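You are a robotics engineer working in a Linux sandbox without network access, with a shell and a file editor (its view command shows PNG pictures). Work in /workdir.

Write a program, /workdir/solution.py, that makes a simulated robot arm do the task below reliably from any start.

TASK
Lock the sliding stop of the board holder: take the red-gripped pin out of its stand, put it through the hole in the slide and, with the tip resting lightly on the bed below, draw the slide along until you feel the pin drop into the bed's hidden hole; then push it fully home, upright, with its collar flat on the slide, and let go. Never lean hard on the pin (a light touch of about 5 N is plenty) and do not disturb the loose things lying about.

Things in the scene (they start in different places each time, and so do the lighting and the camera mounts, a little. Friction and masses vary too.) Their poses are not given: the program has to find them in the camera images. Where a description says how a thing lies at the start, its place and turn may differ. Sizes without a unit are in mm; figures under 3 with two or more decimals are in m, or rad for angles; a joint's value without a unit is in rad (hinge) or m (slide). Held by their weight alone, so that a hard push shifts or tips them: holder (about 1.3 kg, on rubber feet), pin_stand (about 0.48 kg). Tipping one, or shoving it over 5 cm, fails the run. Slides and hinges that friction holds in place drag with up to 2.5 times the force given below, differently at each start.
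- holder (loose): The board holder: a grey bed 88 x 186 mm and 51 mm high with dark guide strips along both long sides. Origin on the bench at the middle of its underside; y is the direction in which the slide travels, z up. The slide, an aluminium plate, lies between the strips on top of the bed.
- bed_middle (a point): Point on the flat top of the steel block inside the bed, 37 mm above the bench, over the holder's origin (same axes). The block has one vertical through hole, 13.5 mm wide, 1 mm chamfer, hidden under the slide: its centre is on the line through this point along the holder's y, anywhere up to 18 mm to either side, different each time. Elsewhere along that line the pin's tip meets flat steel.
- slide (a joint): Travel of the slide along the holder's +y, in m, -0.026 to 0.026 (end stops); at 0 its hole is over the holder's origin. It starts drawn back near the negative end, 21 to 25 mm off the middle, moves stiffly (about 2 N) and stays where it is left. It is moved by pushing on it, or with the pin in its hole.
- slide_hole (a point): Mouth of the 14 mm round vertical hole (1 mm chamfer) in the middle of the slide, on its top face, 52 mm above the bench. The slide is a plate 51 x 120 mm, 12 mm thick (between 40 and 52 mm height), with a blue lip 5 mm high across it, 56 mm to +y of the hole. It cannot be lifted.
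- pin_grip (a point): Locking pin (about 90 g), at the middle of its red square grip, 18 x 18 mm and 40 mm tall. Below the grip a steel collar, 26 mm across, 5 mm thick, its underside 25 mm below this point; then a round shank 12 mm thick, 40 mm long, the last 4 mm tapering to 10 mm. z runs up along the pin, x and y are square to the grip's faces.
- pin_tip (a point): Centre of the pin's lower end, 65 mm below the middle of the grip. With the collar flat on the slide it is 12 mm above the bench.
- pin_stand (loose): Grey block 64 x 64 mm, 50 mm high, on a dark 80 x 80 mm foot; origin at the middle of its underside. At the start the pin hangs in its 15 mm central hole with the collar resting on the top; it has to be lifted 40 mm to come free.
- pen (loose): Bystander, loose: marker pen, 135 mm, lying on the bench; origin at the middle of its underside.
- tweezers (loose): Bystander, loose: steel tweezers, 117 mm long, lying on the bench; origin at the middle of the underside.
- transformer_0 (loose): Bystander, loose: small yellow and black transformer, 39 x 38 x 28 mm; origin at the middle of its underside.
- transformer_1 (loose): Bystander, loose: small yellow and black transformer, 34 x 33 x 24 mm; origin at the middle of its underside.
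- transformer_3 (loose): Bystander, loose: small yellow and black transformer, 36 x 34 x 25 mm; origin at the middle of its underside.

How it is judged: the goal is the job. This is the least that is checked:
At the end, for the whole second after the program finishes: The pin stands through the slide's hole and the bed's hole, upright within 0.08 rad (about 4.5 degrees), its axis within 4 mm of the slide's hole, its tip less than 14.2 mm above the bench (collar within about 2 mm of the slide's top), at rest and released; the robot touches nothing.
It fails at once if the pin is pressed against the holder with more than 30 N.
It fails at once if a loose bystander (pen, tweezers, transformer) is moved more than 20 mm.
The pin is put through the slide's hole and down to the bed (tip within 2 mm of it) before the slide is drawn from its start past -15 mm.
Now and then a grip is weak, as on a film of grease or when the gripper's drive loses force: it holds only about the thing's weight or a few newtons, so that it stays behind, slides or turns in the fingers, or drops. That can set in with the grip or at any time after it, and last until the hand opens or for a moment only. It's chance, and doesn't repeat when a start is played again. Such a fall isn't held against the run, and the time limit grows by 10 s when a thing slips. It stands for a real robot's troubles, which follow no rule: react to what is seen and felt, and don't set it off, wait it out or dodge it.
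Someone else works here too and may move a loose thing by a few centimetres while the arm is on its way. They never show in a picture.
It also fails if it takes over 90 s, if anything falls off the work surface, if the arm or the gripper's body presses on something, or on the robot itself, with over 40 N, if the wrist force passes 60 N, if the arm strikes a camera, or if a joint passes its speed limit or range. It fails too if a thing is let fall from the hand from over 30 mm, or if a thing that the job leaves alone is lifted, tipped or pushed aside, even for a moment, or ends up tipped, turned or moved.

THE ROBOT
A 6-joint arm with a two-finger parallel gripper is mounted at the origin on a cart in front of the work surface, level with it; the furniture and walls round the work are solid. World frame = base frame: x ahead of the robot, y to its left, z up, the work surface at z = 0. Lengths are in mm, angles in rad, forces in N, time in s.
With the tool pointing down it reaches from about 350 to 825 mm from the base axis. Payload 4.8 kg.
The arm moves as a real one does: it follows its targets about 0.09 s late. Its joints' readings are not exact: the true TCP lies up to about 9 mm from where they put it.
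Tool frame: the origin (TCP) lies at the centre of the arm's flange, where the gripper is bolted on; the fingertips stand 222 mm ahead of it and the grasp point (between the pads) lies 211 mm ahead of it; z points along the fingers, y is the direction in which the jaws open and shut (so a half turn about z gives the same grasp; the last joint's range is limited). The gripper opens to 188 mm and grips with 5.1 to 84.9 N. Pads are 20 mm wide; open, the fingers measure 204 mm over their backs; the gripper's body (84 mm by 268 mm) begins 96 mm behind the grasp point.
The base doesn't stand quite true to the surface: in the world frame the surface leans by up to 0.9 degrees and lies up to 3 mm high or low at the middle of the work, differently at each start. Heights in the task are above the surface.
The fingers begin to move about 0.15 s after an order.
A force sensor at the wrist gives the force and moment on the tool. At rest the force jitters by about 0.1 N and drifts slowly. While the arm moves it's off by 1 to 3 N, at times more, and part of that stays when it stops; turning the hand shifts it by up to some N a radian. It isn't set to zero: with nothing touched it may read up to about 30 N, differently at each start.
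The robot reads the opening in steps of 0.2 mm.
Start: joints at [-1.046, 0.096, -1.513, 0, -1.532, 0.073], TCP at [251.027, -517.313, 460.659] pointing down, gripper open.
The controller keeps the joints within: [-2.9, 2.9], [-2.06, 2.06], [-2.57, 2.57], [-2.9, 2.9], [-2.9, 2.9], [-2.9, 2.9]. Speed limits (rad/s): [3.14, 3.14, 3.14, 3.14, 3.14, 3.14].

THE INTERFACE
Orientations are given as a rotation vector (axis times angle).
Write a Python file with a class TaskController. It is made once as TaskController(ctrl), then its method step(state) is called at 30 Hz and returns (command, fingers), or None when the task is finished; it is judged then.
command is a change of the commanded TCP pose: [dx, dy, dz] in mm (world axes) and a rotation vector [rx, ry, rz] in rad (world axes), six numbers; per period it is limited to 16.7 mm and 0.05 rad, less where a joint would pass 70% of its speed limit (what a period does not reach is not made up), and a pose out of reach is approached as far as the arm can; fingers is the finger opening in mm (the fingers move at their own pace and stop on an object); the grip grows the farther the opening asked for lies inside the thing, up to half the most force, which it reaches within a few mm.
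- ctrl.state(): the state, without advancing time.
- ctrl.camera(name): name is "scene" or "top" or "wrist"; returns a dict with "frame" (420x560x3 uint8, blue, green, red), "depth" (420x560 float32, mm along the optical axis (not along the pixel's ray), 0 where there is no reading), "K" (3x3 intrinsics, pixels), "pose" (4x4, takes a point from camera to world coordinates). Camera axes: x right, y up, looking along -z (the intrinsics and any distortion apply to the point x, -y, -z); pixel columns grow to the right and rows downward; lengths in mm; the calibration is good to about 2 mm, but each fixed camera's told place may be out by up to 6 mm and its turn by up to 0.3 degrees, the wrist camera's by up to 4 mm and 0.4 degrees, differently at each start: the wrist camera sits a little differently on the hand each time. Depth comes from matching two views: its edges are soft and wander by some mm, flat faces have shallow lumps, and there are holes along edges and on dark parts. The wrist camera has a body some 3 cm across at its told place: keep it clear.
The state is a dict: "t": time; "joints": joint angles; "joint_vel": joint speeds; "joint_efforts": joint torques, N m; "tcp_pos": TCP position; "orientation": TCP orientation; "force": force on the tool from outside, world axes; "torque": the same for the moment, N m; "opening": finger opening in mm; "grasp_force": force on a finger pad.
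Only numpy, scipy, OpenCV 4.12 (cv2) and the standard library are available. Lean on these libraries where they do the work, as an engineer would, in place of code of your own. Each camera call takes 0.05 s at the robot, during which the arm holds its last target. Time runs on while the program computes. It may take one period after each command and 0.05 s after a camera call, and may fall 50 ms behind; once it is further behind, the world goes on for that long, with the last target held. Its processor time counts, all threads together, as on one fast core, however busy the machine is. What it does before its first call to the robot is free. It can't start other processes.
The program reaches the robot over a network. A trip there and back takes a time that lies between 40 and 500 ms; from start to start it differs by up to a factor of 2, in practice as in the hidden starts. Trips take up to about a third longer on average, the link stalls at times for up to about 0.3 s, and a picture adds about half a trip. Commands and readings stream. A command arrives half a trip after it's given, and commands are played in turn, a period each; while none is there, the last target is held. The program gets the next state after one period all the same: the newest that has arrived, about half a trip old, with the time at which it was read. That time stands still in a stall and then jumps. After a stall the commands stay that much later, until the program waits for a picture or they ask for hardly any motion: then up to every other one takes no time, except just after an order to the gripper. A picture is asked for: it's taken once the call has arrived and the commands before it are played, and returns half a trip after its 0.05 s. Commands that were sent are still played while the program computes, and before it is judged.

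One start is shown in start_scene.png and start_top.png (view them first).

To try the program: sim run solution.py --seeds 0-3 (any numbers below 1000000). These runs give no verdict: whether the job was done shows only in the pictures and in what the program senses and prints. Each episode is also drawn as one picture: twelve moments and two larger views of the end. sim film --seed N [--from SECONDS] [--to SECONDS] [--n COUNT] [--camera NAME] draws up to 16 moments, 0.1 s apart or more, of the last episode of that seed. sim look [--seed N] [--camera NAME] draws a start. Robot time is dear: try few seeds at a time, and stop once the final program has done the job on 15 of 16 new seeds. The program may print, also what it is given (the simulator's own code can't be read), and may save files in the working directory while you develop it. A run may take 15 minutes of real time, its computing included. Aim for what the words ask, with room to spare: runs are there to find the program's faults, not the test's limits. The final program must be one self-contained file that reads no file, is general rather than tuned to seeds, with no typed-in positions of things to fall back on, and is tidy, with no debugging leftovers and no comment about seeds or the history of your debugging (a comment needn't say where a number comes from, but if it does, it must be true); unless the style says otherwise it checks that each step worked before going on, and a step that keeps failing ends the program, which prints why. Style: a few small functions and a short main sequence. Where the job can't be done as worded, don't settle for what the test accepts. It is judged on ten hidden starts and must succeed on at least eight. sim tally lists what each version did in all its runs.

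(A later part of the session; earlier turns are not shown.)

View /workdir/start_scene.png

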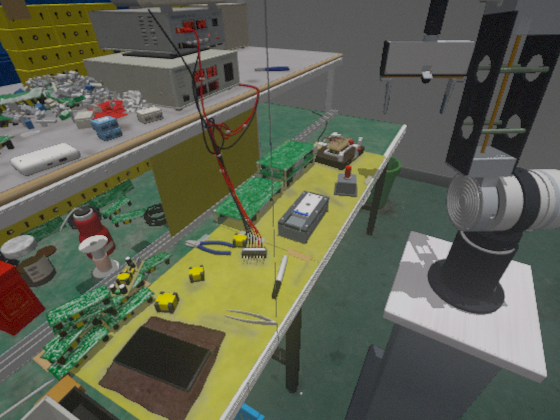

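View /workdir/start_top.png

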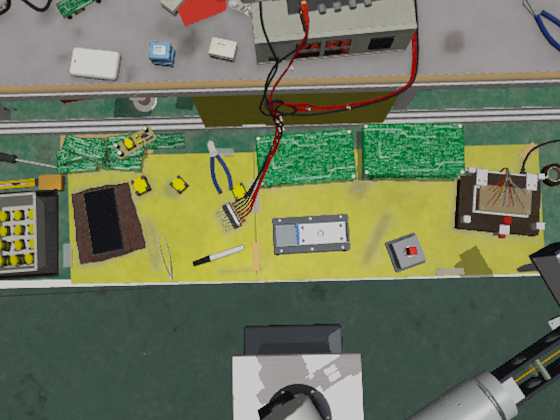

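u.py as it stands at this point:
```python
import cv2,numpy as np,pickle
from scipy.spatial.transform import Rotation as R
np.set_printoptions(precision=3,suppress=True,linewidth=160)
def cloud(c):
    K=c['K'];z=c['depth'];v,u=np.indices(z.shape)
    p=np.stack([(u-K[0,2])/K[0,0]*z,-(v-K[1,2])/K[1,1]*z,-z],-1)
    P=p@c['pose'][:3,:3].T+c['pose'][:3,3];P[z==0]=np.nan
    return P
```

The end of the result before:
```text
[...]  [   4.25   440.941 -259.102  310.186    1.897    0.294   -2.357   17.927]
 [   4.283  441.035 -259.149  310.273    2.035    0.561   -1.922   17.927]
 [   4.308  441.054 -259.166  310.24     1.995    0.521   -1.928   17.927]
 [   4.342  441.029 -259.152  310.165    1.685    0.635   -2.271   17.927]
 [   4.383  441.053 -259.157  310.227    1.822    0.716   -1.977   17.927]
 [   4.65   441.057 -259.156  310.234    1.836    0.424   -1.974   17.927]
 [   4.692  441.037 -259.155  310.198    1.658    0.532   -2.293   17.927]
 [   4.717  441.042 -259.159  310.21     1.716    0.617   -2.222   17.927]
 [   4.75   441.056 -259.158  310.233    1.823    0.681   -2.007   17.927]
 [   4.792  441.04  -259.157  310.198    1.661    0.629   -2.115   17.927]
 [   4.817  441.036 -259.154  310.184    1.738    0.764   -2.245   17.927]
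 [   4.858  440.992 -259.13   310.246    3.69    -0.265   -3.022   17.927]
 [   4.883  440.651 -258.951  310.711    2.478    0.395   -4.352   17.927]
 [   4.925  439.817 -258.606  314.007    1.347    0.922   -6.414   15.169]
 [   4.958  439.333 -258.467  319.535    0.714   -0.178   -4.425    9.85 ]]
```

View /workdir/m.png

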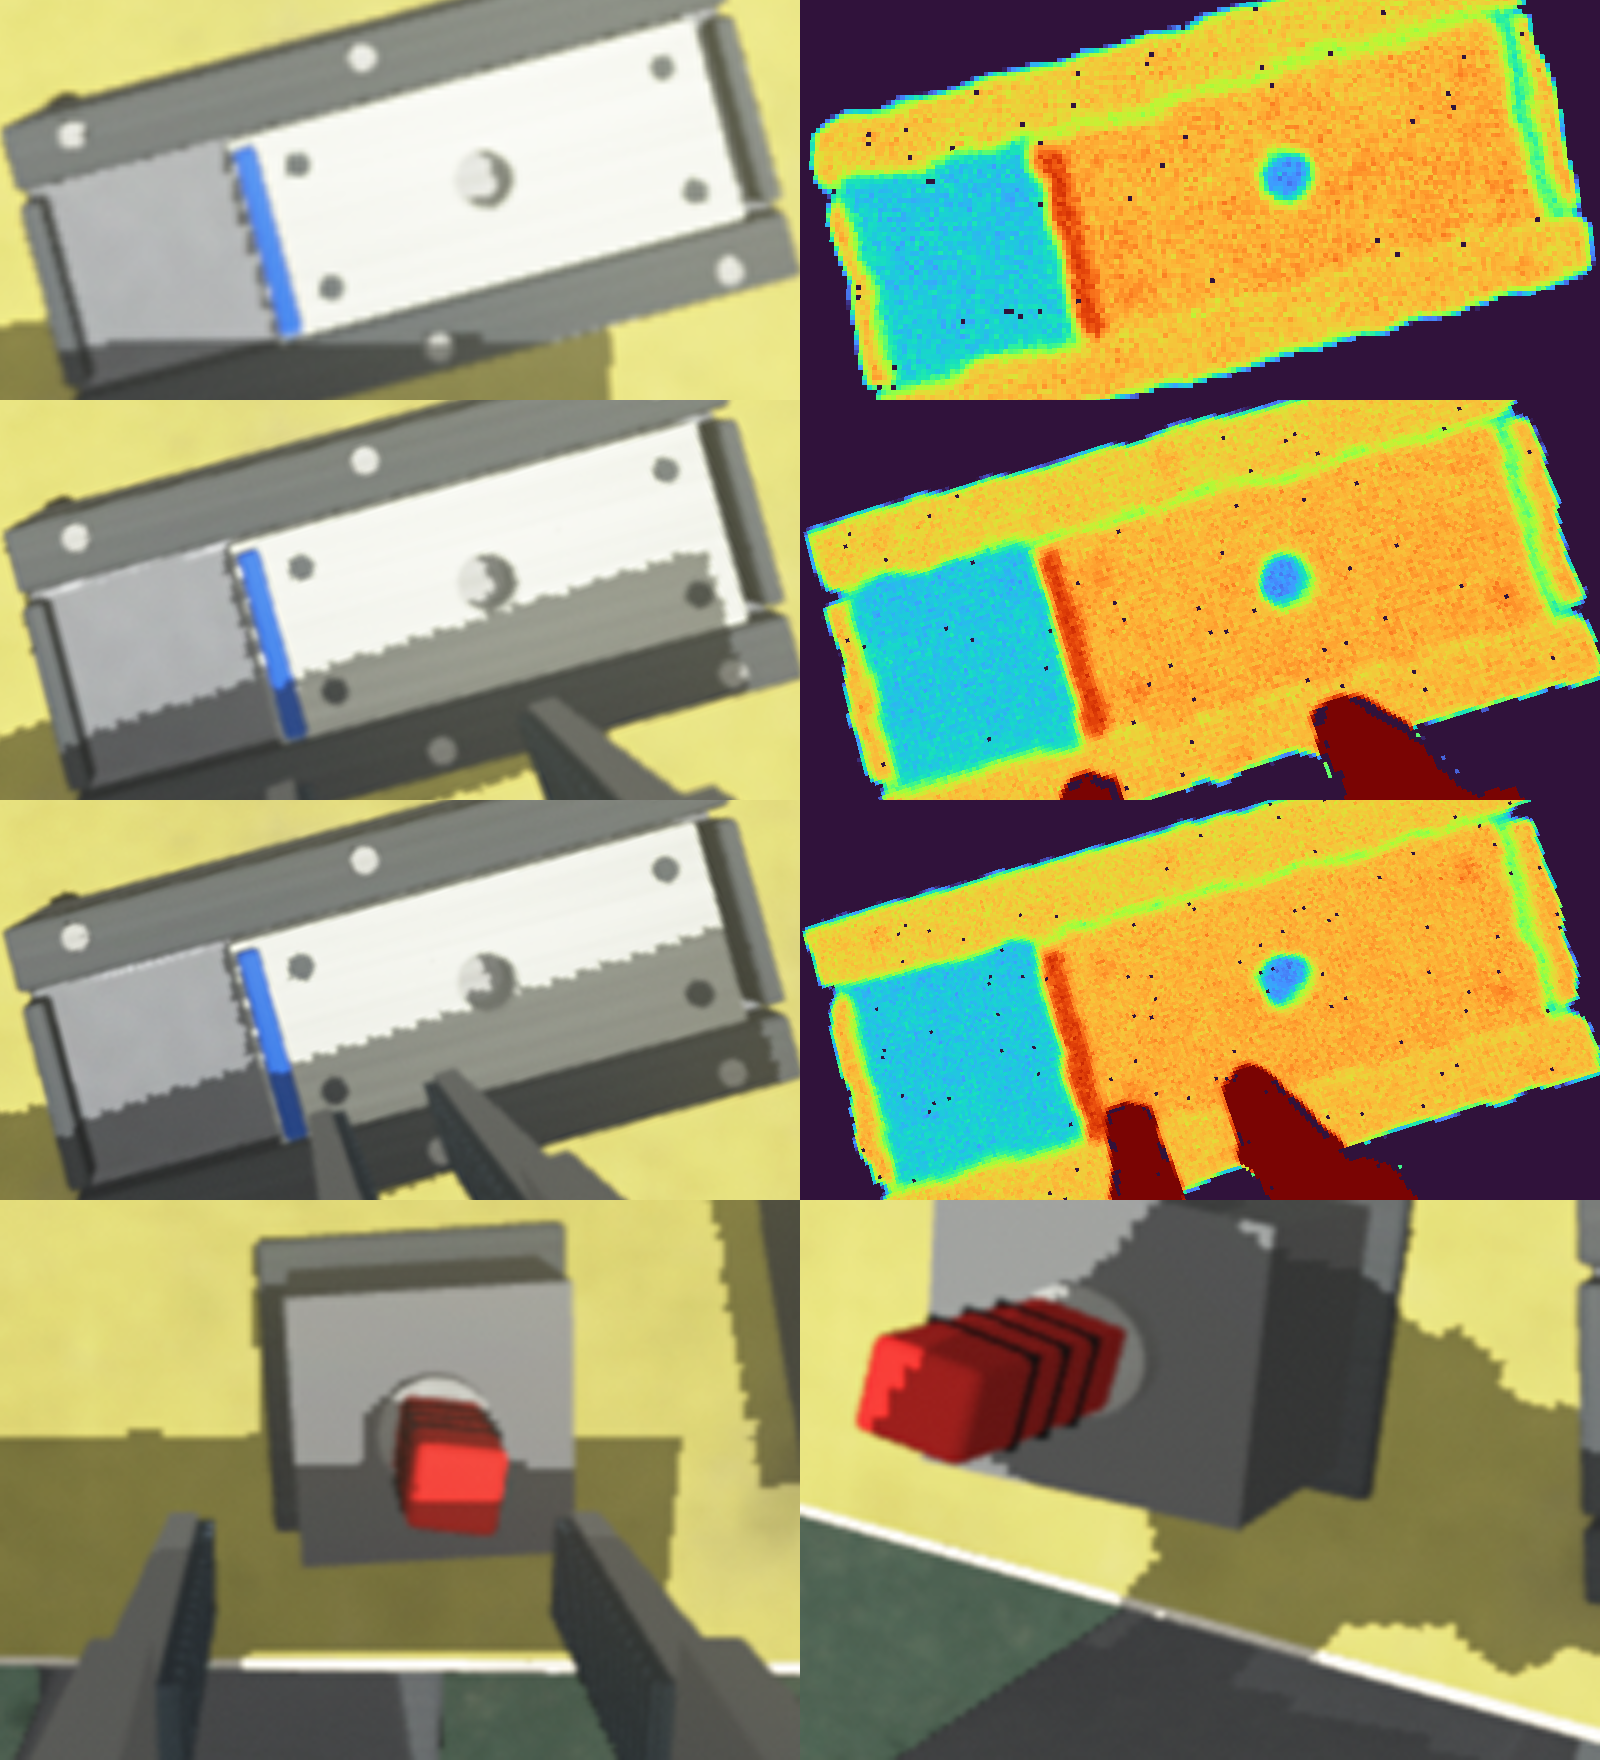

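```bash
cd /workdir; cat > a2.py <<'E'
from u import *
log,p=pickle.load(open('d1.pkl','rb'))
st,d=pickle.load(open('d0.pkl','rb'));p.append((st,d['wrist']))
ims=[]
for st,c in p:
    Rm=R.from_rotvec(st['orientation']).as_matrix()
    Q=(cloud(c)-st['tcp_pos'])@Rm;o=st['opening']
    m=(Q[...,2]>120)&(Q[...,2]<235)&(abs(Q[...,0])<25)&(abs(abs(Q[...,1])-o/2-10)<25)
    q=Q[m]
    out=[]
    for lo,hi in((130,160),(160,190),(190,215)):
        k=q[(q[:,2]>lo)&(q[:,2]<hi)]
        xf=np.percentile(k[:,0],75);k=k[k[:,0]>xf-2.5]
        l,r=k[k[:,1]>0],k[k[:,1]<0]
        out+=[xf,(l[:,1].mean()+r[:,1].mean())/2,(l[:,1].mean()-r[:,1].mean()-o)/2]
    print(round(o),np.array(out),np.percentile(q[:,2],[99,99.9]))
    im=np.zeros((500,800,3),'uint8')
    for a,col in zip(q,c['frame'][m]):
        cv2.circle(im,(int(500+a[1]*4),int((a[2]-115)*4)),1,(255,255,255) if a[0]>7 else (0,0,255));cv2.circle(im,(int(100+a[0]*4),int((a[2]-115)*4)),1,(0,255,0) if a[1]>0 else (255,100,0))
    ims.append(im)
cv2.imwrite('m.png',np.vstack([np.hstack(ims[:2]),np.hstack(ims[4:6])]))
E
python3 a2.py
```

View /workdir/m.png

```text
100 [13.551 -3.62   5.742  8.142 -3.419  3.298  7.623 -3.334  3.019] [218.935 231.053]
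40 [14.629 -3.46   6.313  8.394 -3.704  3.672  8.21  -3.326  3.645] [221.634 232.008]
18 [14.44  -3.641  6.525  8.519 -3.902  4.219  8.206 -3.413  3.852] [227.871 234.418]
0 [14.351 -2.707  6.194  8.445 -1.33   4.085  7.809 -1.7    3.769] [220.518 231.742]
60 [14.038 -3.484  5.733  8.129 -3.383  3.328  7.937 -3.323  3.28 ] [220.769 231.658]
60 [14.225 -3.634  5.807  8.294 -3.231  3.454  8.069 -3.449  3.487] [222.261 234.047]
188 [11.356 -3.512  4.524  7.26  -3.226  2.864  7.173 -3.783  2.449] [218.594 232.429]
```

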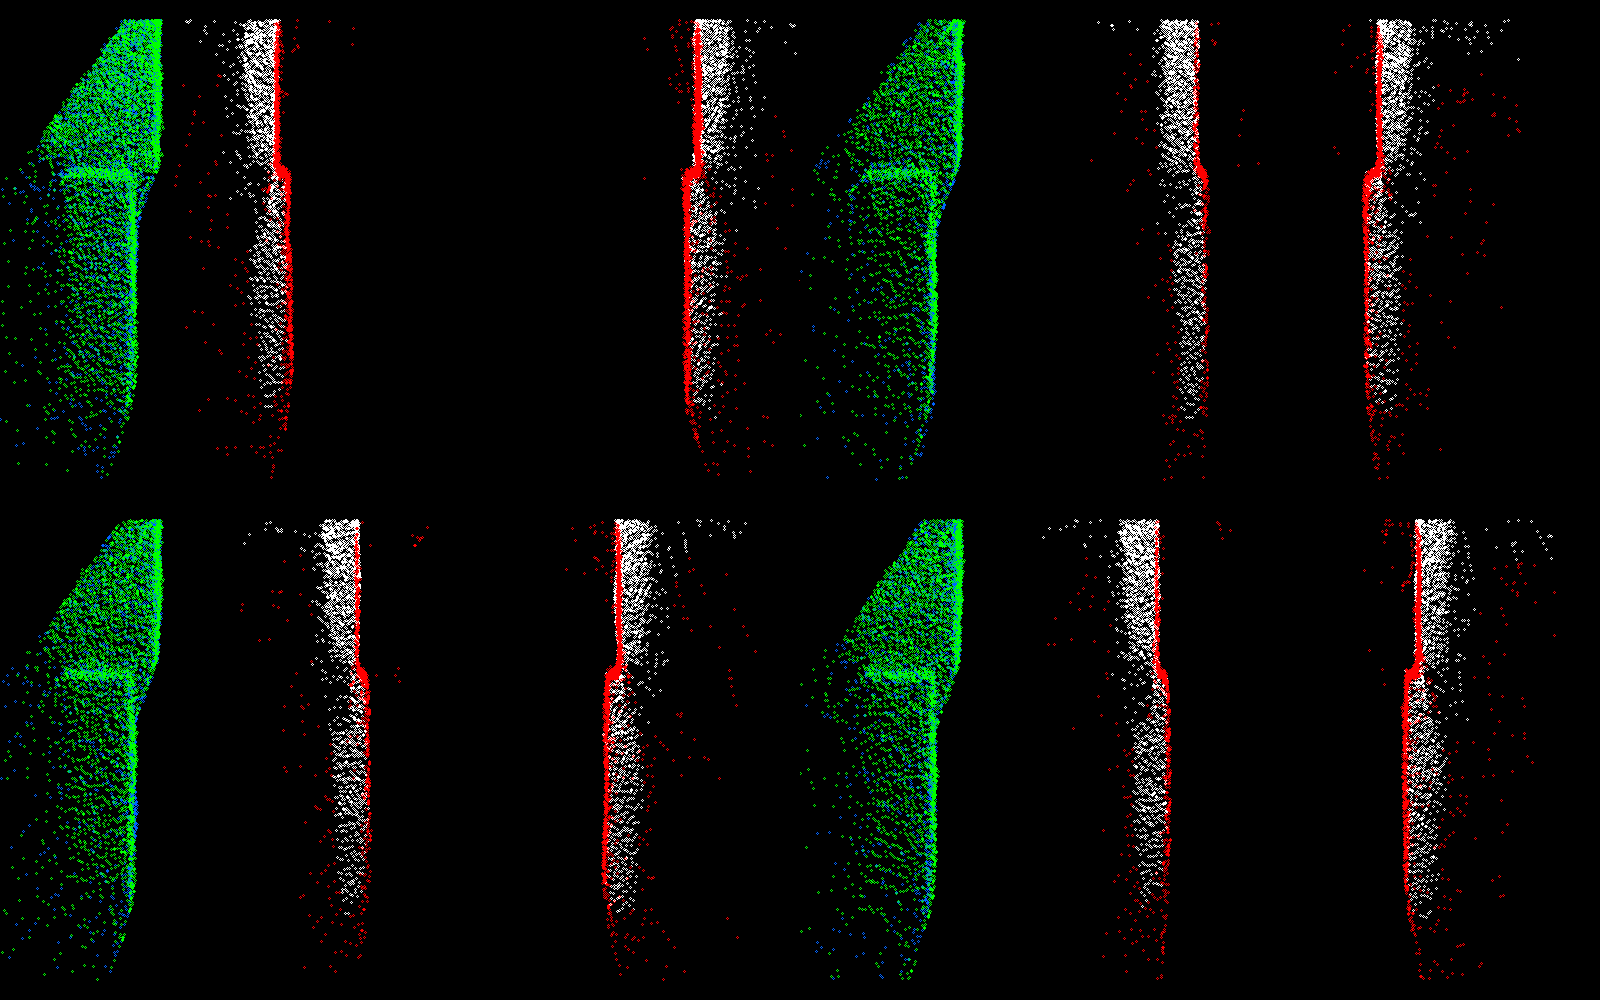

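```bash
cd /workdir; cat > vis.py <<'E'
import cv2
import numpy as np
from scipy.optimize import least_squares
from scipy.spatial.transform import Rotation

UP = np.array([0.0, 0.0, 1.0])
SCREWS = np.array([[x, y] for x in (-16.0, 16.0) for y in (-50.0, 44.0)])
GRIP_HALF = np.array([9.0, 9.0, 20.0])
GRIP_ROUNDING = 1.5
norm = np.linalg.norm

class Failed(Exception):
    pass

def unit(v):
    return v / norm(v)

class View:
    """A picture, with the world point of every pixel (NaN where there is no depth)."""

    def __init__(self, shot, shift=0.0):
        self.bgr, self.K = shot["frame"], shot["K"]
        self.axes, self.eye = shot["pose"][:3, :3], shot["pose"][:3, 3] + shift
        self.hue, self.sat, self.val = cv2.split(cv2.cvtColor(self.bgr, cv2.COLOR_BGR2HSV))
        depth = np.where(shot["depth"] > 0, shot["depth"], np.nan)
        v, u = np.indices(depth.shape)
        self.xyz = self.eye + self.rays(u, v) * depth[..., None]
        self.valid = np.isfinite(depth)

    def rays(self, u, v):
        (fx, _, cx), (_, fy, cy) = self.K[:2]
        return np.stack([(u - cx) / fx, (cy - v) / fy, -np.ones(np.shape(u))], -1) @ self.axes.T

    def pixels(self, points):
        p = (points - self.eye) @ self.axes * [1, -1, -1] @ self.K.T
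        return p[..., :2] / p[..., 2:]

    def sample(self, image, points):
        return cv2.remap(image, self.pixels(points).astype(np.float32), None, cv2.INTER_LINEAR)

    def blobs(self, mask, least):
        joined = cv2.morphologyEx(mask.astype(np.uint8), cv2.MORPH_CLOSE, np.ones((5, 5)))
        count, labels, stats, _ = cv2.connectedComponentsWithStats(joined)
        return [mask & (labels == i) for i in range(1, count) if stats[i, cv2.CC_STAT_AREA] >= least]

    def red(self):
        return ((self.hue < 8) | (self.hue > 172)) & (self.sat > 140) & (self.val > 45)


def spot_pin(view):
    """Rough place of the pin: the red patch with the stand's grey top all round it."""
    z = view.xyz[..., 2]
    stand = (view.sat < 50) & (abs(z - 55) < 25)
    best, place = 0.5, None
    for blob in view.blobs(view.red() & (abs(z - 85) < 35), 12):
        centre = np.median(view.xyz[blob], axis=0)
        ring = abs(norm(view.xyz[..., :2] - centre[:2], axis=-1) - 25) < 6
        if stand[ring].mean() > best:
            best, place = stand[ring].mean(), centre
    return place


def spot_slide(view):
    """Rough place of the slide's hole and direction of travel, from the blue lip."""
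    blue = (abs(view.hue - 110.0) < 10) & (view.sat > 80) & (view.val > 60) & (abs(view.xyz[..., 2] - 55) < 22)
    plate = (view.sat < 60) & (abs(view.xyz[..., 2] - 52) < 16)
    best, found = 0.6, None
    for blob in view.blobs(blue, 10):
        points = view.xyz[blob]
        lip = np.median(points, axis=0)
        _, spread, axes = np.linalg.svd(points[:, :2] - lip[:2], full_matrices=False)
        if not 7 < spread[0] / np.sqrt(len(points)) < 20:
            continue
        for way in (axes[1], -axes[1]):
            local = (view.xyz[..., :2] - lip[:2]) @ np.array([axes[0], way]).T
            patch = (abs(local[..., 0]) < 20) & (abs(local[..., 1] + 60) < 50)
            if patch.any() and plate[patch].mean() > best:
                best = plate[patch].mean()
                found = np.r_[lip[:2] - 56 * way, np.median(view.xyz[patch, 2])], np.r_[way, 0]
    return found


def bench_plane(view):
    """A point of the yellow bench mat and its normal."""
    mat = (abs(view.hue - 29.0) < 6) & (view.sat > 60) & (abs(view.xyz[..., 2]) < 20)
    points = view.xyz[mat][::11]
    keep = points
    for tolerance in (6, 3, 3):
        centre = keep.mean(axis=0)
        normal = np.linalg.svd(keep - centre, full_matrices=False)[2][2]
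        keep = points[abs((points - centre) @ normal) < tolerance]
    return centre, normal * np.sign(normal[2])


def measure_slide(view, up):
    """Mouth of the slide's hole and direction of travel, from the four screws round it."""
    rough = spot_slide(view)
    if rough is None:
        return None
    hole, way = rough
    across = unit(np.cross(way, up))
    axes = np.array([across, np.cross(up, across), up])
    local = (view.xyz - hole) @ axes.T
    top = (abs(local[..., 0]) < 20) & (abs(local[..., 1]) < 45) & (abs(local[..., 2]) < 6)
    hole = hole + up * np.median(local[top, 2])
    step = 0.5
    grid = np.stack(np.meshgrid(np.arange(-35, 35, step), np.arange(-70, 70, step)), -1)
    flat = np.log(view.sample(view.val.astype(np.float32), hole + grid @ axes[:2]) + 10)
    dark = cv2.morphologyEx(flat, cv2.MORPH_BLACKHAT, cv2.getStructuringElement(cv2.MORPH_ELLIPSE, (19, 19)))
    disc = cv2.circle(np.zeros((21, 21), np.float32), (10, 10), 6, 1.0, -1)
    match = cv2.matchTemplate(np.pad(dark, 10), disc, cv2.TM_CCOEFF_NORMED)
    model, seen = [], []
    for screw in SCREWS:
        near = np.where(norm(grid - screw, axis=-1) < 9, match, 0)
        if near.max() > 0.6:
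            model.append(screw)
            seen.append(grid[near > 0.85 * near.max()].mean(axis=0))
    if len(seen) < 3:
        return None
    model, seen = np.array(model) @ [1, 1j], np.array(seen) @ [1, 1j]
    turn = np.exp(1j * np.angle(np.vdot(model - model.mean(), seen - seen.mean())))
    shifts = seen - turn * model
    shift = shifts.mean()
    print('screws',len(seen),np.round(shifts,2),np.angle(turn))
    if abs(shifts - shift).max() > 1.5:
        return None
    return hole + [shift.real, shift.imag] @ axes[:2], [-turn.imag, turn.real] @ axes[:2]


def fit_grip(view, blob, pose, start):
    """Fit the grip's box, placed by pose(parameters), to a red patch's outline and depth."""
    angles = np.linspace(0, 2 * np.pi, 32, endpoint=False)
    sides = np.array([np.cos(angles), np.sin(angles)])
    outline = (np.argwhere(blob)[:, ::-1] @ sides).max(axis=0)
    inner = cv2.erode(blob.astype(np.uint8), np.ones((5, 5))) > 0
    points = view.xyz[(inner if (inner & view.valid).sum() > 30 else blob) & view.valid]
    points = points[::1 + len(points) // 150]
    scale = view.K[0, 0] / norm(points.mean(axis=0) - view.eye)
    core = GRIP_HALF - GRIP_ROUNDING
    corners = core * (2 * np.indices((2, 2, 2)).reshape(3, -1).T - 1)

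    def misfit(parameters):
        centre, turn = pose(parameters)
        edge = ((view.pixels(centre + turn.apply(corners)) @ sides).max(axis=0) - outline) / scale
        out = abs(turn.apply(points - centre, inverse=True)) - core
        face = norm(np.maximum(out, 0), axis=1) + np.minimum(out.max(axis=1), 0)
        return np.r_[edge + GRIP_ROUNDING, 0.4 * (face - GRIP_ROUNDING)]

    fit = least_squares(misfit, start, loss="soft_l1", f_scale=0.5, x_scale="jac", max_nfev=25, ftol=1e-4)
    return (*pose(fit.x), np.sqrt(np.mean(fit.fun[:32] ** 2)))


def red_near(view, place, reach):
    blobs = view.blobs(view.red() & ~(norm(view.xyz - place, axis=-1) > reach), 60)
    blobs = [b for b in blobs if (b & view.valid).sum() > 40]
    return min(blobs, key=lambda b: norm(np.nanmedian(view.xyz[b], axis=0) - place), default=None)


def measure_pin(view, place, level):
    """Centre and turn of the grip of a pin that stands upright near place."""
    blob = red_near(view, place, 90)
    if blob is None:
        return None
    points = view.xyz[blob & view.valid]
    top = points[points[:, 2] > np.percentile(points[:, 2], 80) - 3]
    start = np.median(top, axis=0) - 20 * UP
    fits = [fit_grip(view, blob, lambda p: (p[:3], level * Rotation.from_rotvec(p[3] * UP)), np.r_[start, yaw])
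            for yaw in (-0.5, 0.0, 0.5)]
    return min(fits, key=lambda fit: fit[2])


def camera_error(view, tcp, turn):
    """How far off the fingers appear, in tool axes: the wrist camera's mounting error."""
    local = (view.xyz[view.valid] - tcp) @ turn.as_matrix()
    local = local[(abs(local[:, 2] - 187) < 17) & (abs(local[:, 0]) < 20) & (abs(local[:, 1]) < 70)]
    face = np.percentile(local[:, 0], 75)
    y = local[local[:, 0] > face - 2.5, 1]
    return np.array([face - 10, (y[y > 0].mean() + y[y < 0].mean()) / 2, 0])
E
cat > a3.py <<'E'
from u import *
from vis import *
import time
st,d=pickle.load(open('d0.pkl','rb'))
t=time.time();v=View(d['top']);print(time.time()-t,spot_pin(v),spot_slide(v),time.time()-t)
log,p=pickle.load(open('d1.pkl','rb'))
for st,c in p:
    t=time.time();v=View(c);b,n=bench_plane(v);print('--',b,n,camera_error(v,st['tcp_pos'],R.from_rotvec(st['orientation'])))
    print(measure_slide(v,n),time.time()-t);t=time.time()
    r=measure_pin(v,np.array([412,-68,80]),R.align_vectors([n],[UP])[0]);print(r[0],r[1].as_rotvec(),r[2],time.time()-t)
E
python3 a3.py
```

```text
0.07769250869750977 [412.826 -71.141  85.318] (array([ 460.553, -276.007,   58.862]), array([-0.224,  0.975,  0.   ])) 0.17493867874145508
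-- [ 474.929 -209.559    4.714] [0.008 0.004 1.   ] [-1.876 -3.428  0.   ]
None 0.10828518867492676
[416.534 -80.626  79.665] [-0.004  0.008 -0.119] 1.6735825815665875 0.06836390495300293
-- [ 480.664 -169.452    4.305] [0.009 0.005 1.   ] [-1.618 -3.445  0.   ]
None 0.07802081108093262
[416.606 -81.643  79.823] [-0.005  0.009 -0.069] 1.2064442182746355 0.04772663116455078
-- [ 489.209 -187.881    4.253] [0.009 0.005 1.   ] [-1.586 -3.77   0.   ]
None 0.04640483856201172
[416.695 -81.304  79.443] [-0.005  0.009 -0.119] 0.8275603420271356 0.051278114318847656
-- [ 472.682 -182.097    4.503] [0.009 0.005 1.   ] [-1.948 -1.789  0.   ]
None 0.047643423080444336
[416.502 -81.269  79.507] [-0.005  0.009 -0.026] 1.3822854582364323 0.0482487678527832
-- [477.837 -19.291   4.336] [0.007 0.001 1.   ] [-1.824 -3.338  0.   ]
screws 4 [-1.64-0.82j -1.44-0.82j -1.53-0.93j -1.88-1.12j] -0.004298764914235713
(array([ 465.369, -285.253,   57.369]), array([-0.258,  0.966,  0.001])) 0.06882143020629883
[417.019 -80.391  79.861] [-0.002  0.007 -0.197] 1.6205325928835947 0.05143880844116211
-- [476.687 -40.057   4.289] [0.007 0.001 1.   ] [-1.754 -3.444  0.   ]
None 0.0733795166015625
[417.342 -80.246  79.974] [-0.001  0.007 -0.164] 1.2844331598480137 0.05282449722290039
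```

```bash
cd /workdir; cat > a4.py <<'E'
from u import *
from vis import *
log,p=pickle.load(open('d1.pkl','rb'))
ims=[];ms=[]
for st,c in p:
    v=View(c);b,n=bench_plane(v)
    print(spot_slide(v))
    blue = (abs(v.hue - 110.0) < 10) & (v.sat > 80) & (v.val > 60) & (abs(v.xyz[..., 2] - 55) < 22)
    print([(b.sum(),np.median(v.xyz[b],axis=0)) for b in v.blobs(blue,10)])
    r=measure_pin(v,np.array([412,-68,80]),R.align_vectors([n],[UP])[0])
    cs=r[0]+r[1].apply(GRIP_HALF*(2 * np.indices((2, 2, 2)).reshape(3, -1).T - 1));px=v.pixels(cs);o=(px.mean(0)-35).astype(int).clip(0)
    f=c['frame'][o[1]:o[1]+70,o[0]:o[0]+70];m=v.red()[o[1]:o[1]+70,o[0]:o[0]+70]
    im=cv2.resize(f,None,fx=7,fy=7,interpolation=0)
    cn,_=cv2.findContours(cv2.resize(m.astype('uint8'),None,fx=7,fy=7,interpolation=0),0,1);cv2.drawContours(im,cn,-1,(255,255,0))
    cv2.polylines(im,[cv2.convexHull(((px-o+.5)*7).astype('int32'))],True,(0,255,0));ims.append(im)
cv2.imwrite('m.png',np.vstack([np.hstack(ims[:3]),np.hstack(ims[3:])]))
E
python3 a4.py
```

View /workdir/m.png

```text
None
[(np.int64(16), array([ 547.502, -527.249,   74.187])), (np.int64(199), array([ 450.559, -232.018,   61.29 ]))]
None
[(np.int64(312), array([ 450.386, -232.435,   61.76 ]))]
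None
[(np.int64(429), array([ 450.51 , -232.406,   61.834]))]
None
[(np.int64(228), array([ 450.103, -232.489,   61.521]))]
(array([ 466.695, -283.936,   57.346]), array([-0.262,  0.965,  0.   ]))
[(np.int64(266), array([ 452.033, -229.89 ,   61.833]))]
(array([ 467.383, -284.246,   57.199]), array([-0.277,  0.961,  0.   ]))
[(np.int64(445), array([ 451.886, -230.433,   61.446]))]
```

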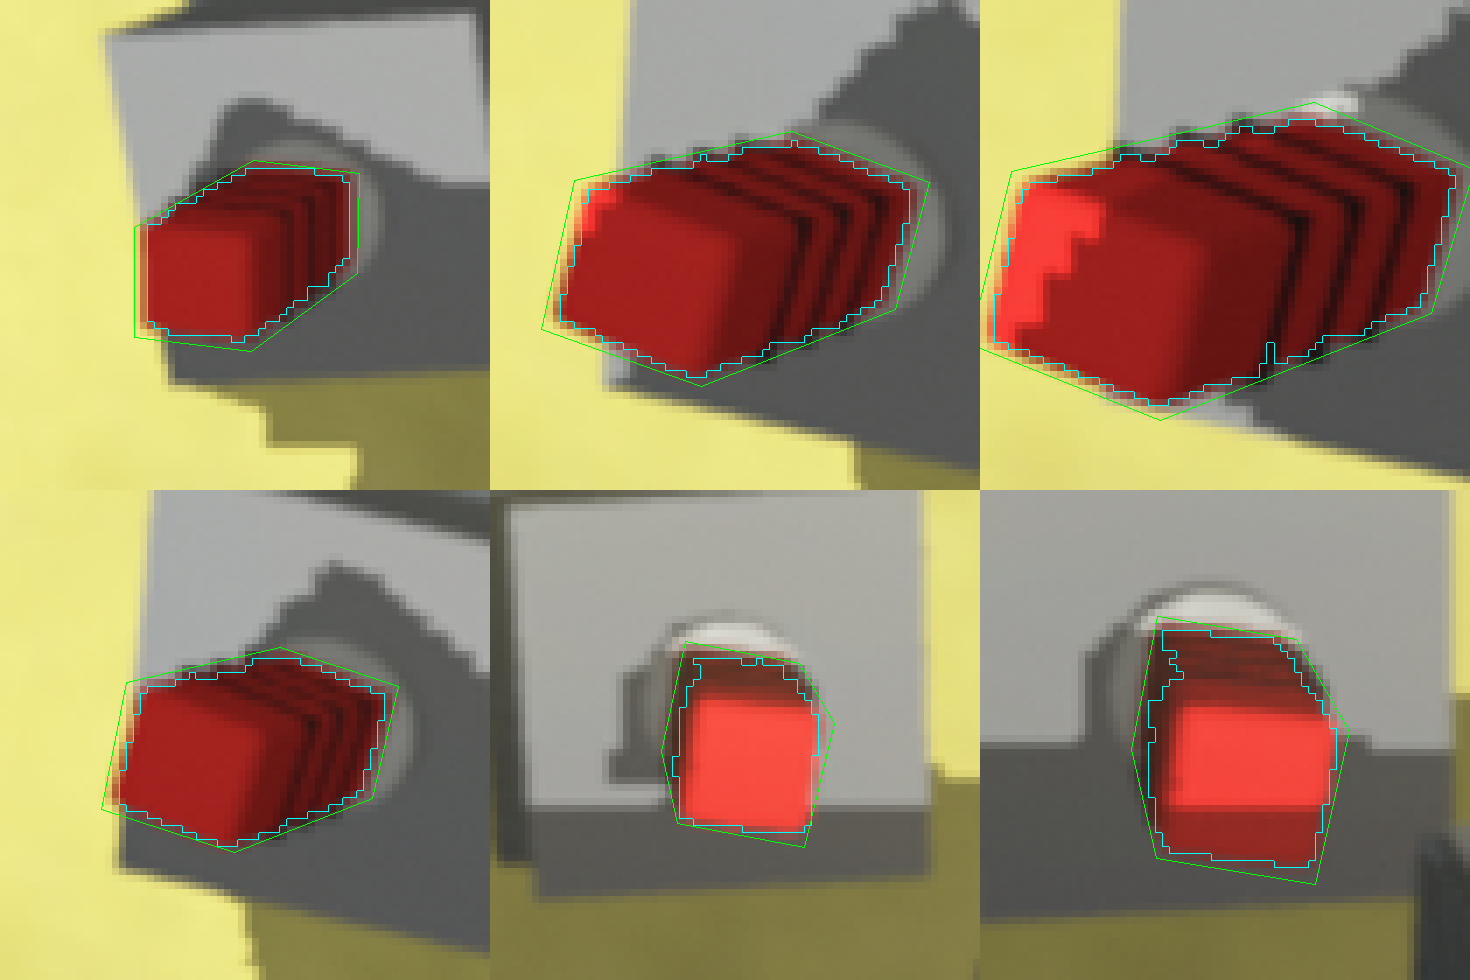

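```bash
cd /workdir; python3 - <<'E'
s=open('vis.py').read()
s=s.replace("(abs(local[..., 1] + 60) < 50)\n","(abs(local[..., 1] + 60) < 50) & (view.xyz[..., 2] < 80)\n")
s=s.replace("return ((self.hue < 8) | (self.hue > 172)) & (self.sat > 140) & (self.val > 45)","return ((self.hue < 11) | (self.hue > 170)) & (self.sat > 90) & (self.val > 40)")
s=s.replace("return np.r_[edge + GRIP_ROUNDING,","return np.r_[edge - np.clip(edge.mean(), -3.0, -0.5),")
open('vis.py','w').write(s)
E
python3 a3.py
cat > exp.py <<'E'
import pickle
def down(yaw): return Rotation.from_euler('z',yaw)*Rotation.from_euler('x',np.pi)
class TaskController:
    def __init__(s, ctrl):
        s.c=ctrl; s.g=s.main(); s.f=188; s.log=[]; s.pics=[]; s.err=np.zeros(3); s.tag=''
    def step(s, st):
        s.st=st
        c=next(s.g,None)
        s.log.append((st,c,s.f,s.p.copy(),s.tag))
        if c is None:
            pickle.dump((s.log,s.pics),open('/workdir/d2.pkl','wb'));return None
        return c,s.f
    def wait(s,n):
        for i in range(n): yield np.zeros(6)
    def inc(s,d):
        s.p=s.p+d
        yield np.r_[d,0,0,0]
    def move(s,p,r,v=200):
        d=np.r_[np.array(p)-s.p,(r*s.r.inv()).as_rotvec()]
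        n=int(30*max(.4,1.5*np.linalg.norm(d[:3])/v,1.5*np.linalg.norm(d[3:])/1.2))
        u=np.linspace(0,1,n+1);u=u*u*(3-2*u)
        for k in np.diff(u):
            s.p=s.p+d[:3]*k
            yield d*k
        s.r=r
        yield from s.wait(15)
    def pic(s):
        c=s.c.camera('wrist');st=s.st=s.c.state();s.pics.append((st,c));print(st['t'],s.p,st['tcp_pos'],st['opening'],st['force'],st['grasp_force'])
        s.R=Rotation.from_rotvec(st['orientation'])
        return View(c,-s.R.apply(s.err))
    def go(s,p,r,v=200):
        yield from s.move(s.p+p-s.st['tcp_pos'],r*Rotation.from_rotvec(s.st['orientation']).inv()*s.r,v)
    def main(s):
        s.p=s.st['tcp_pos'].copy();s.r=Rotation.from_rotvec(s.st['orientation'])
        v=View(s.c.camera('top'));pin=spot_pin(v);hole,way=spot_slide(v)
        s.f=50
        yield from s.move(np.r_[pin[:2],370],down(0)); v=s.pic()
        s.err=camera_error(v,s.st['tcp_pos'],s.R);v=s.pic();b,up=bench_plane(v);level=Rotation.align_vectors([up],[UP])[0]
        c,t,e=measure_pin(v,pin,level);print(c,t.as_rotvec(),e)
        yield from s.go(c+up*250,t*down(0));v=s.pic()
        c,t,e=measure_pin(v,c,level);print(c,t.as_rotvec(),e)
        yield from s.go(c+up*209,t*down(0),60);v=s.pic()
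        c,t,e=measure_pin(v,c,level);print(c,t.as_rotvec(),e)
        yield from s.go(c+up*209,t*down(0),60)
        loc=s.R.inv().apply(c-s.st['tcp_pos']);print(loc)
        s.f=8;s.tag='close'
        yield from s.wait(30);s.pic()
        s.tag='lift'
        yield from s.move(s.p+up*65,s.r,80);s.pic()
        r=level*down(np.arctan2(-way[0],way[1]))
        yield from s.go(hole+up*(274+25)+r.apply([-15,0,0]),r);v=s.pic()
        hole,way=measure_slide(v,up);print(hole,way)
        r=level*down(np.arctan2(-way[0],way[1]))
        yield from s.go(hole+up*(274+8),r,60);v=s.pic();print(measure_slide(v,up))
        yield from s.go(hole+up*(274+8),r,60)
        s.tag='down';f0=s.st['force'].copy()
        for i in range(600):
            if norm(s.st['force']-f0)>4: break
            yield from s.inc(-up*(.2 if i<90 else .05))
        s.tag='hold'
        yield from s.wait(45);s.pic()
        s.tag='draw'
        for i in range(400):
            f=s.st['force']-f0
            if abs(f@way)>12: break
            yield from s.inc(way*.1+up*np.clip((f@up-5)*.002,-.01,.05))
        s.tag='hold'
        yield from s.wait(30);s.pic()
E
cat vis.py exp.py > p2.py; sim run p2.py --seeds 2
```

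```text
0.05057072639465332 [412.662 -71.292  85.09 ] (array([ 460.553, -276.007,   58.862]), array([-0.224,  0.975,  0.   ])) 0.14641785621643066
-- [ 474.929 -209.559    4.714] [0.008 0.004 1.   ] [-1.876 -3.428  0.   ]
screws 4 [0.49-0.09j 0.59-0.06j 0.35+0.06j 0.39+0.23j] 0.008927791126344701
(array([ 464.907, -286.117,   57.826]), array([-0.257,  0.966, -0.001])) 0.11383581161499023
[416.934 -80.666  79.627] [-0.004  0.008 -0.12 ] 0.5112133910756932 0.057134151458740234
-- [ 480.664 -169.452    4.305] [0.009 0.005 1.   ] [-1.618 -3.445  0.   ]
screws 4 [-0.55-0.26j -0.44-0.2j  -0.44-0.35j -0.49+0.05j] 0.005918301049999859
(array([ 464.095, -286.931,   57.741]), array([-0.258,  0.966, -0.002])) 0.1469111442565918
[416.609 -81.592  79.832] [-0.005  0.009 -0.078] 0.3344638937656502 0.044785261154174805
-- [ 489.209 -187.881    4.253] [0.009 0.005 1.   ] [-1.586 -3.77   0.   ]
screws 4 [-0.81-0.26j -0.79-0.16j -0.76-0.29j -0.79-0.13j] -0.0008781346336503387
(array([ 464.318, -286.9  ,   57.709]), array([-0.258,  0.966, -0.002])) 0.10699224472045898
[416.731 -81.407  79.84 ] [-0.005  0.009 -0.099] 0.30646625685451245 0.04421567916870117
-- [ 472.682 -182.097    4.503] [0.009 0.005 1.   ] [-1.948 -1.789  0.   ]
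screws 4 [-0.71-0.14j -0.99-0.19j -0.65-0.31j -0.44-0.25j] 0.006968298863086059
(array([ 463.821, -287.017,   57.817]), array([-0.263,  0.965, -0.002])) 0.0960230827331543
[416.595 -81.369  79.549] [-0.005  0.009 -0.074] 0.34439055134161095 0.07012438774108887
-- [477.837 -19.291   4.336] [0.007 0.001 1.   ] [-1.824 -3.338  0.   ]
screws 4 [-1.64-0.82j -1.44-0.82j -1.53-0.93j -1.88-1.12j] -0.004298764914235713
(array([ 465.369, -285.253,   57.369]), array([-0.258,  0.966,  0.001])) 0.10357427597045898
[416.94  -80.414  79.987] [-0.001  0.007 -0.129] 0.3441662548567825 0.05905866622924805
-- [476.687 -40.057   4.289] [0.007 0.001 1.   ] [-1.754 -3.444  0.   ]
None 0.07092404365539551
[417.396 -80.214  79.957] [-0.001  0.007 -0.122] 0.3053800167989434 0.04332733154296875
seed 2: ran (42.3 s, 0.93 s of it while the program computed)
  peaks (forces smoothed over 0.04 s; joint_speed as a share of its limit): {'wrist_N': 9.74, 'joint_speed': 0.37}; upsets: ['holder was moved 19 mm at 12.3 s']
  printed:
    3.1083 [ 406.91617379 -353.21272241  370.        ] [ 405.12349446 -353.5128688   376.2677059 ] 50.038 [-0.18181555 -0.10307151 -8.65639445] 0.0
    3.475 [ 406.91617379 -353.21272241  370.        ] [ 405.13752676 -353.50968604  376.24237345] 50.038 [-0.14960521 -0.10260605 -8.56852969] 0.0
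    [ 400.7877438  -363.27422971   74.42784809] [ 0.00364228 -0.00672449 -0.58288017] 0.37690720959951574
    5.125 [ 400.72092739 -363.36090668  318.17836871] [ 398.62667188 -363.94078065  324.25413602] 50.038 [ 0.31574829 -0.71746217 -8.4239251 ] 0.0
    [ 401.01461574 -362.76892694   74.11999707] [ 0.00363592 -0.00672717 -0.58108252] 0.24037261705521565
    7.025 [ 401.56606381 -362.50977651  277.0382892 ] [ 399.56613309 -363.07336388  283.28429014] 50.038 [-2.32527722e-03 -7.52494630e-01 -8.61947834e+00] 0.0
    [ 401.38721019 -362.5200192    74.22598673] [ 0.0037434  -0.00668129 -0.61147493] 0.24705745822914965
    [-1.49453684e-01  6.52055056e-02  2.08666167e+02]
    9.225 [ 401.84433348 -362.27715537  276.97404523] [ 399.73290426 -362.86470878  282.84052392] 17.73 [ 0.37264709 -1.12999937 -9.09277045] 42.441421151161194
    11.35 [ 401.36451299 -362.37690193  341.97219769] [ 399.47971557 -362.70836599  348.09049937] 17.73 [ 0.09706119 -1.06534835 -9.72900007] 42.44068443775177
    13.7583 [ 409.46830192 -154.14693557  345.51733326] [ 407.51103903 -154.22048824  351.82696587] 17.73 [-0.09231935 -0.47975978 -9.69789709] 42.440922260284424
    screws 4 [-0.03+0.37j -0.05+0.22j -0.03+0.23j -0.05+0.28j] 0.0046399646140136384
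    [ 433.50354579 -172.57379094   53.52495977] [0.25562719 0.96676956 0.00337067]
    15.5583 [ 433.37912592 -172.93298488  329.20731167] [ 431.37154561 -173.62885965  335.42454873] 17.73 [-0.18781428 -0.12042342 -9.43603471] 42.44070589542389
    screws 4 [0.14+0.19j 0.11+0.08j 0.19+0.1j  0.18+0.06j] 0.012193985100070737
    (array([ 433.57018092, -172.36708642,   53.39634709]), array([0.25488029, 0.96696676, 0.00336546]))
    25.9333 [ 433.61251332 -172.27260562  304.50041213] [ 431.67849144 -172.78633275  311.68565609] 17.73 [-0.24032775 -0.34999963 -0.84057598] 42.4410742521286
    40.6333 [ 443.82898395 -133.60361467  305.80253577] [ 441.73078206 -134.19382746  312.1953577 ] 17.73 [-0.74817796 -2.51552028 -8.5958297 ] 42.442129254341125
seed 2 drawn, picture: /workdir/pics/film_3_2.png
1 run
```

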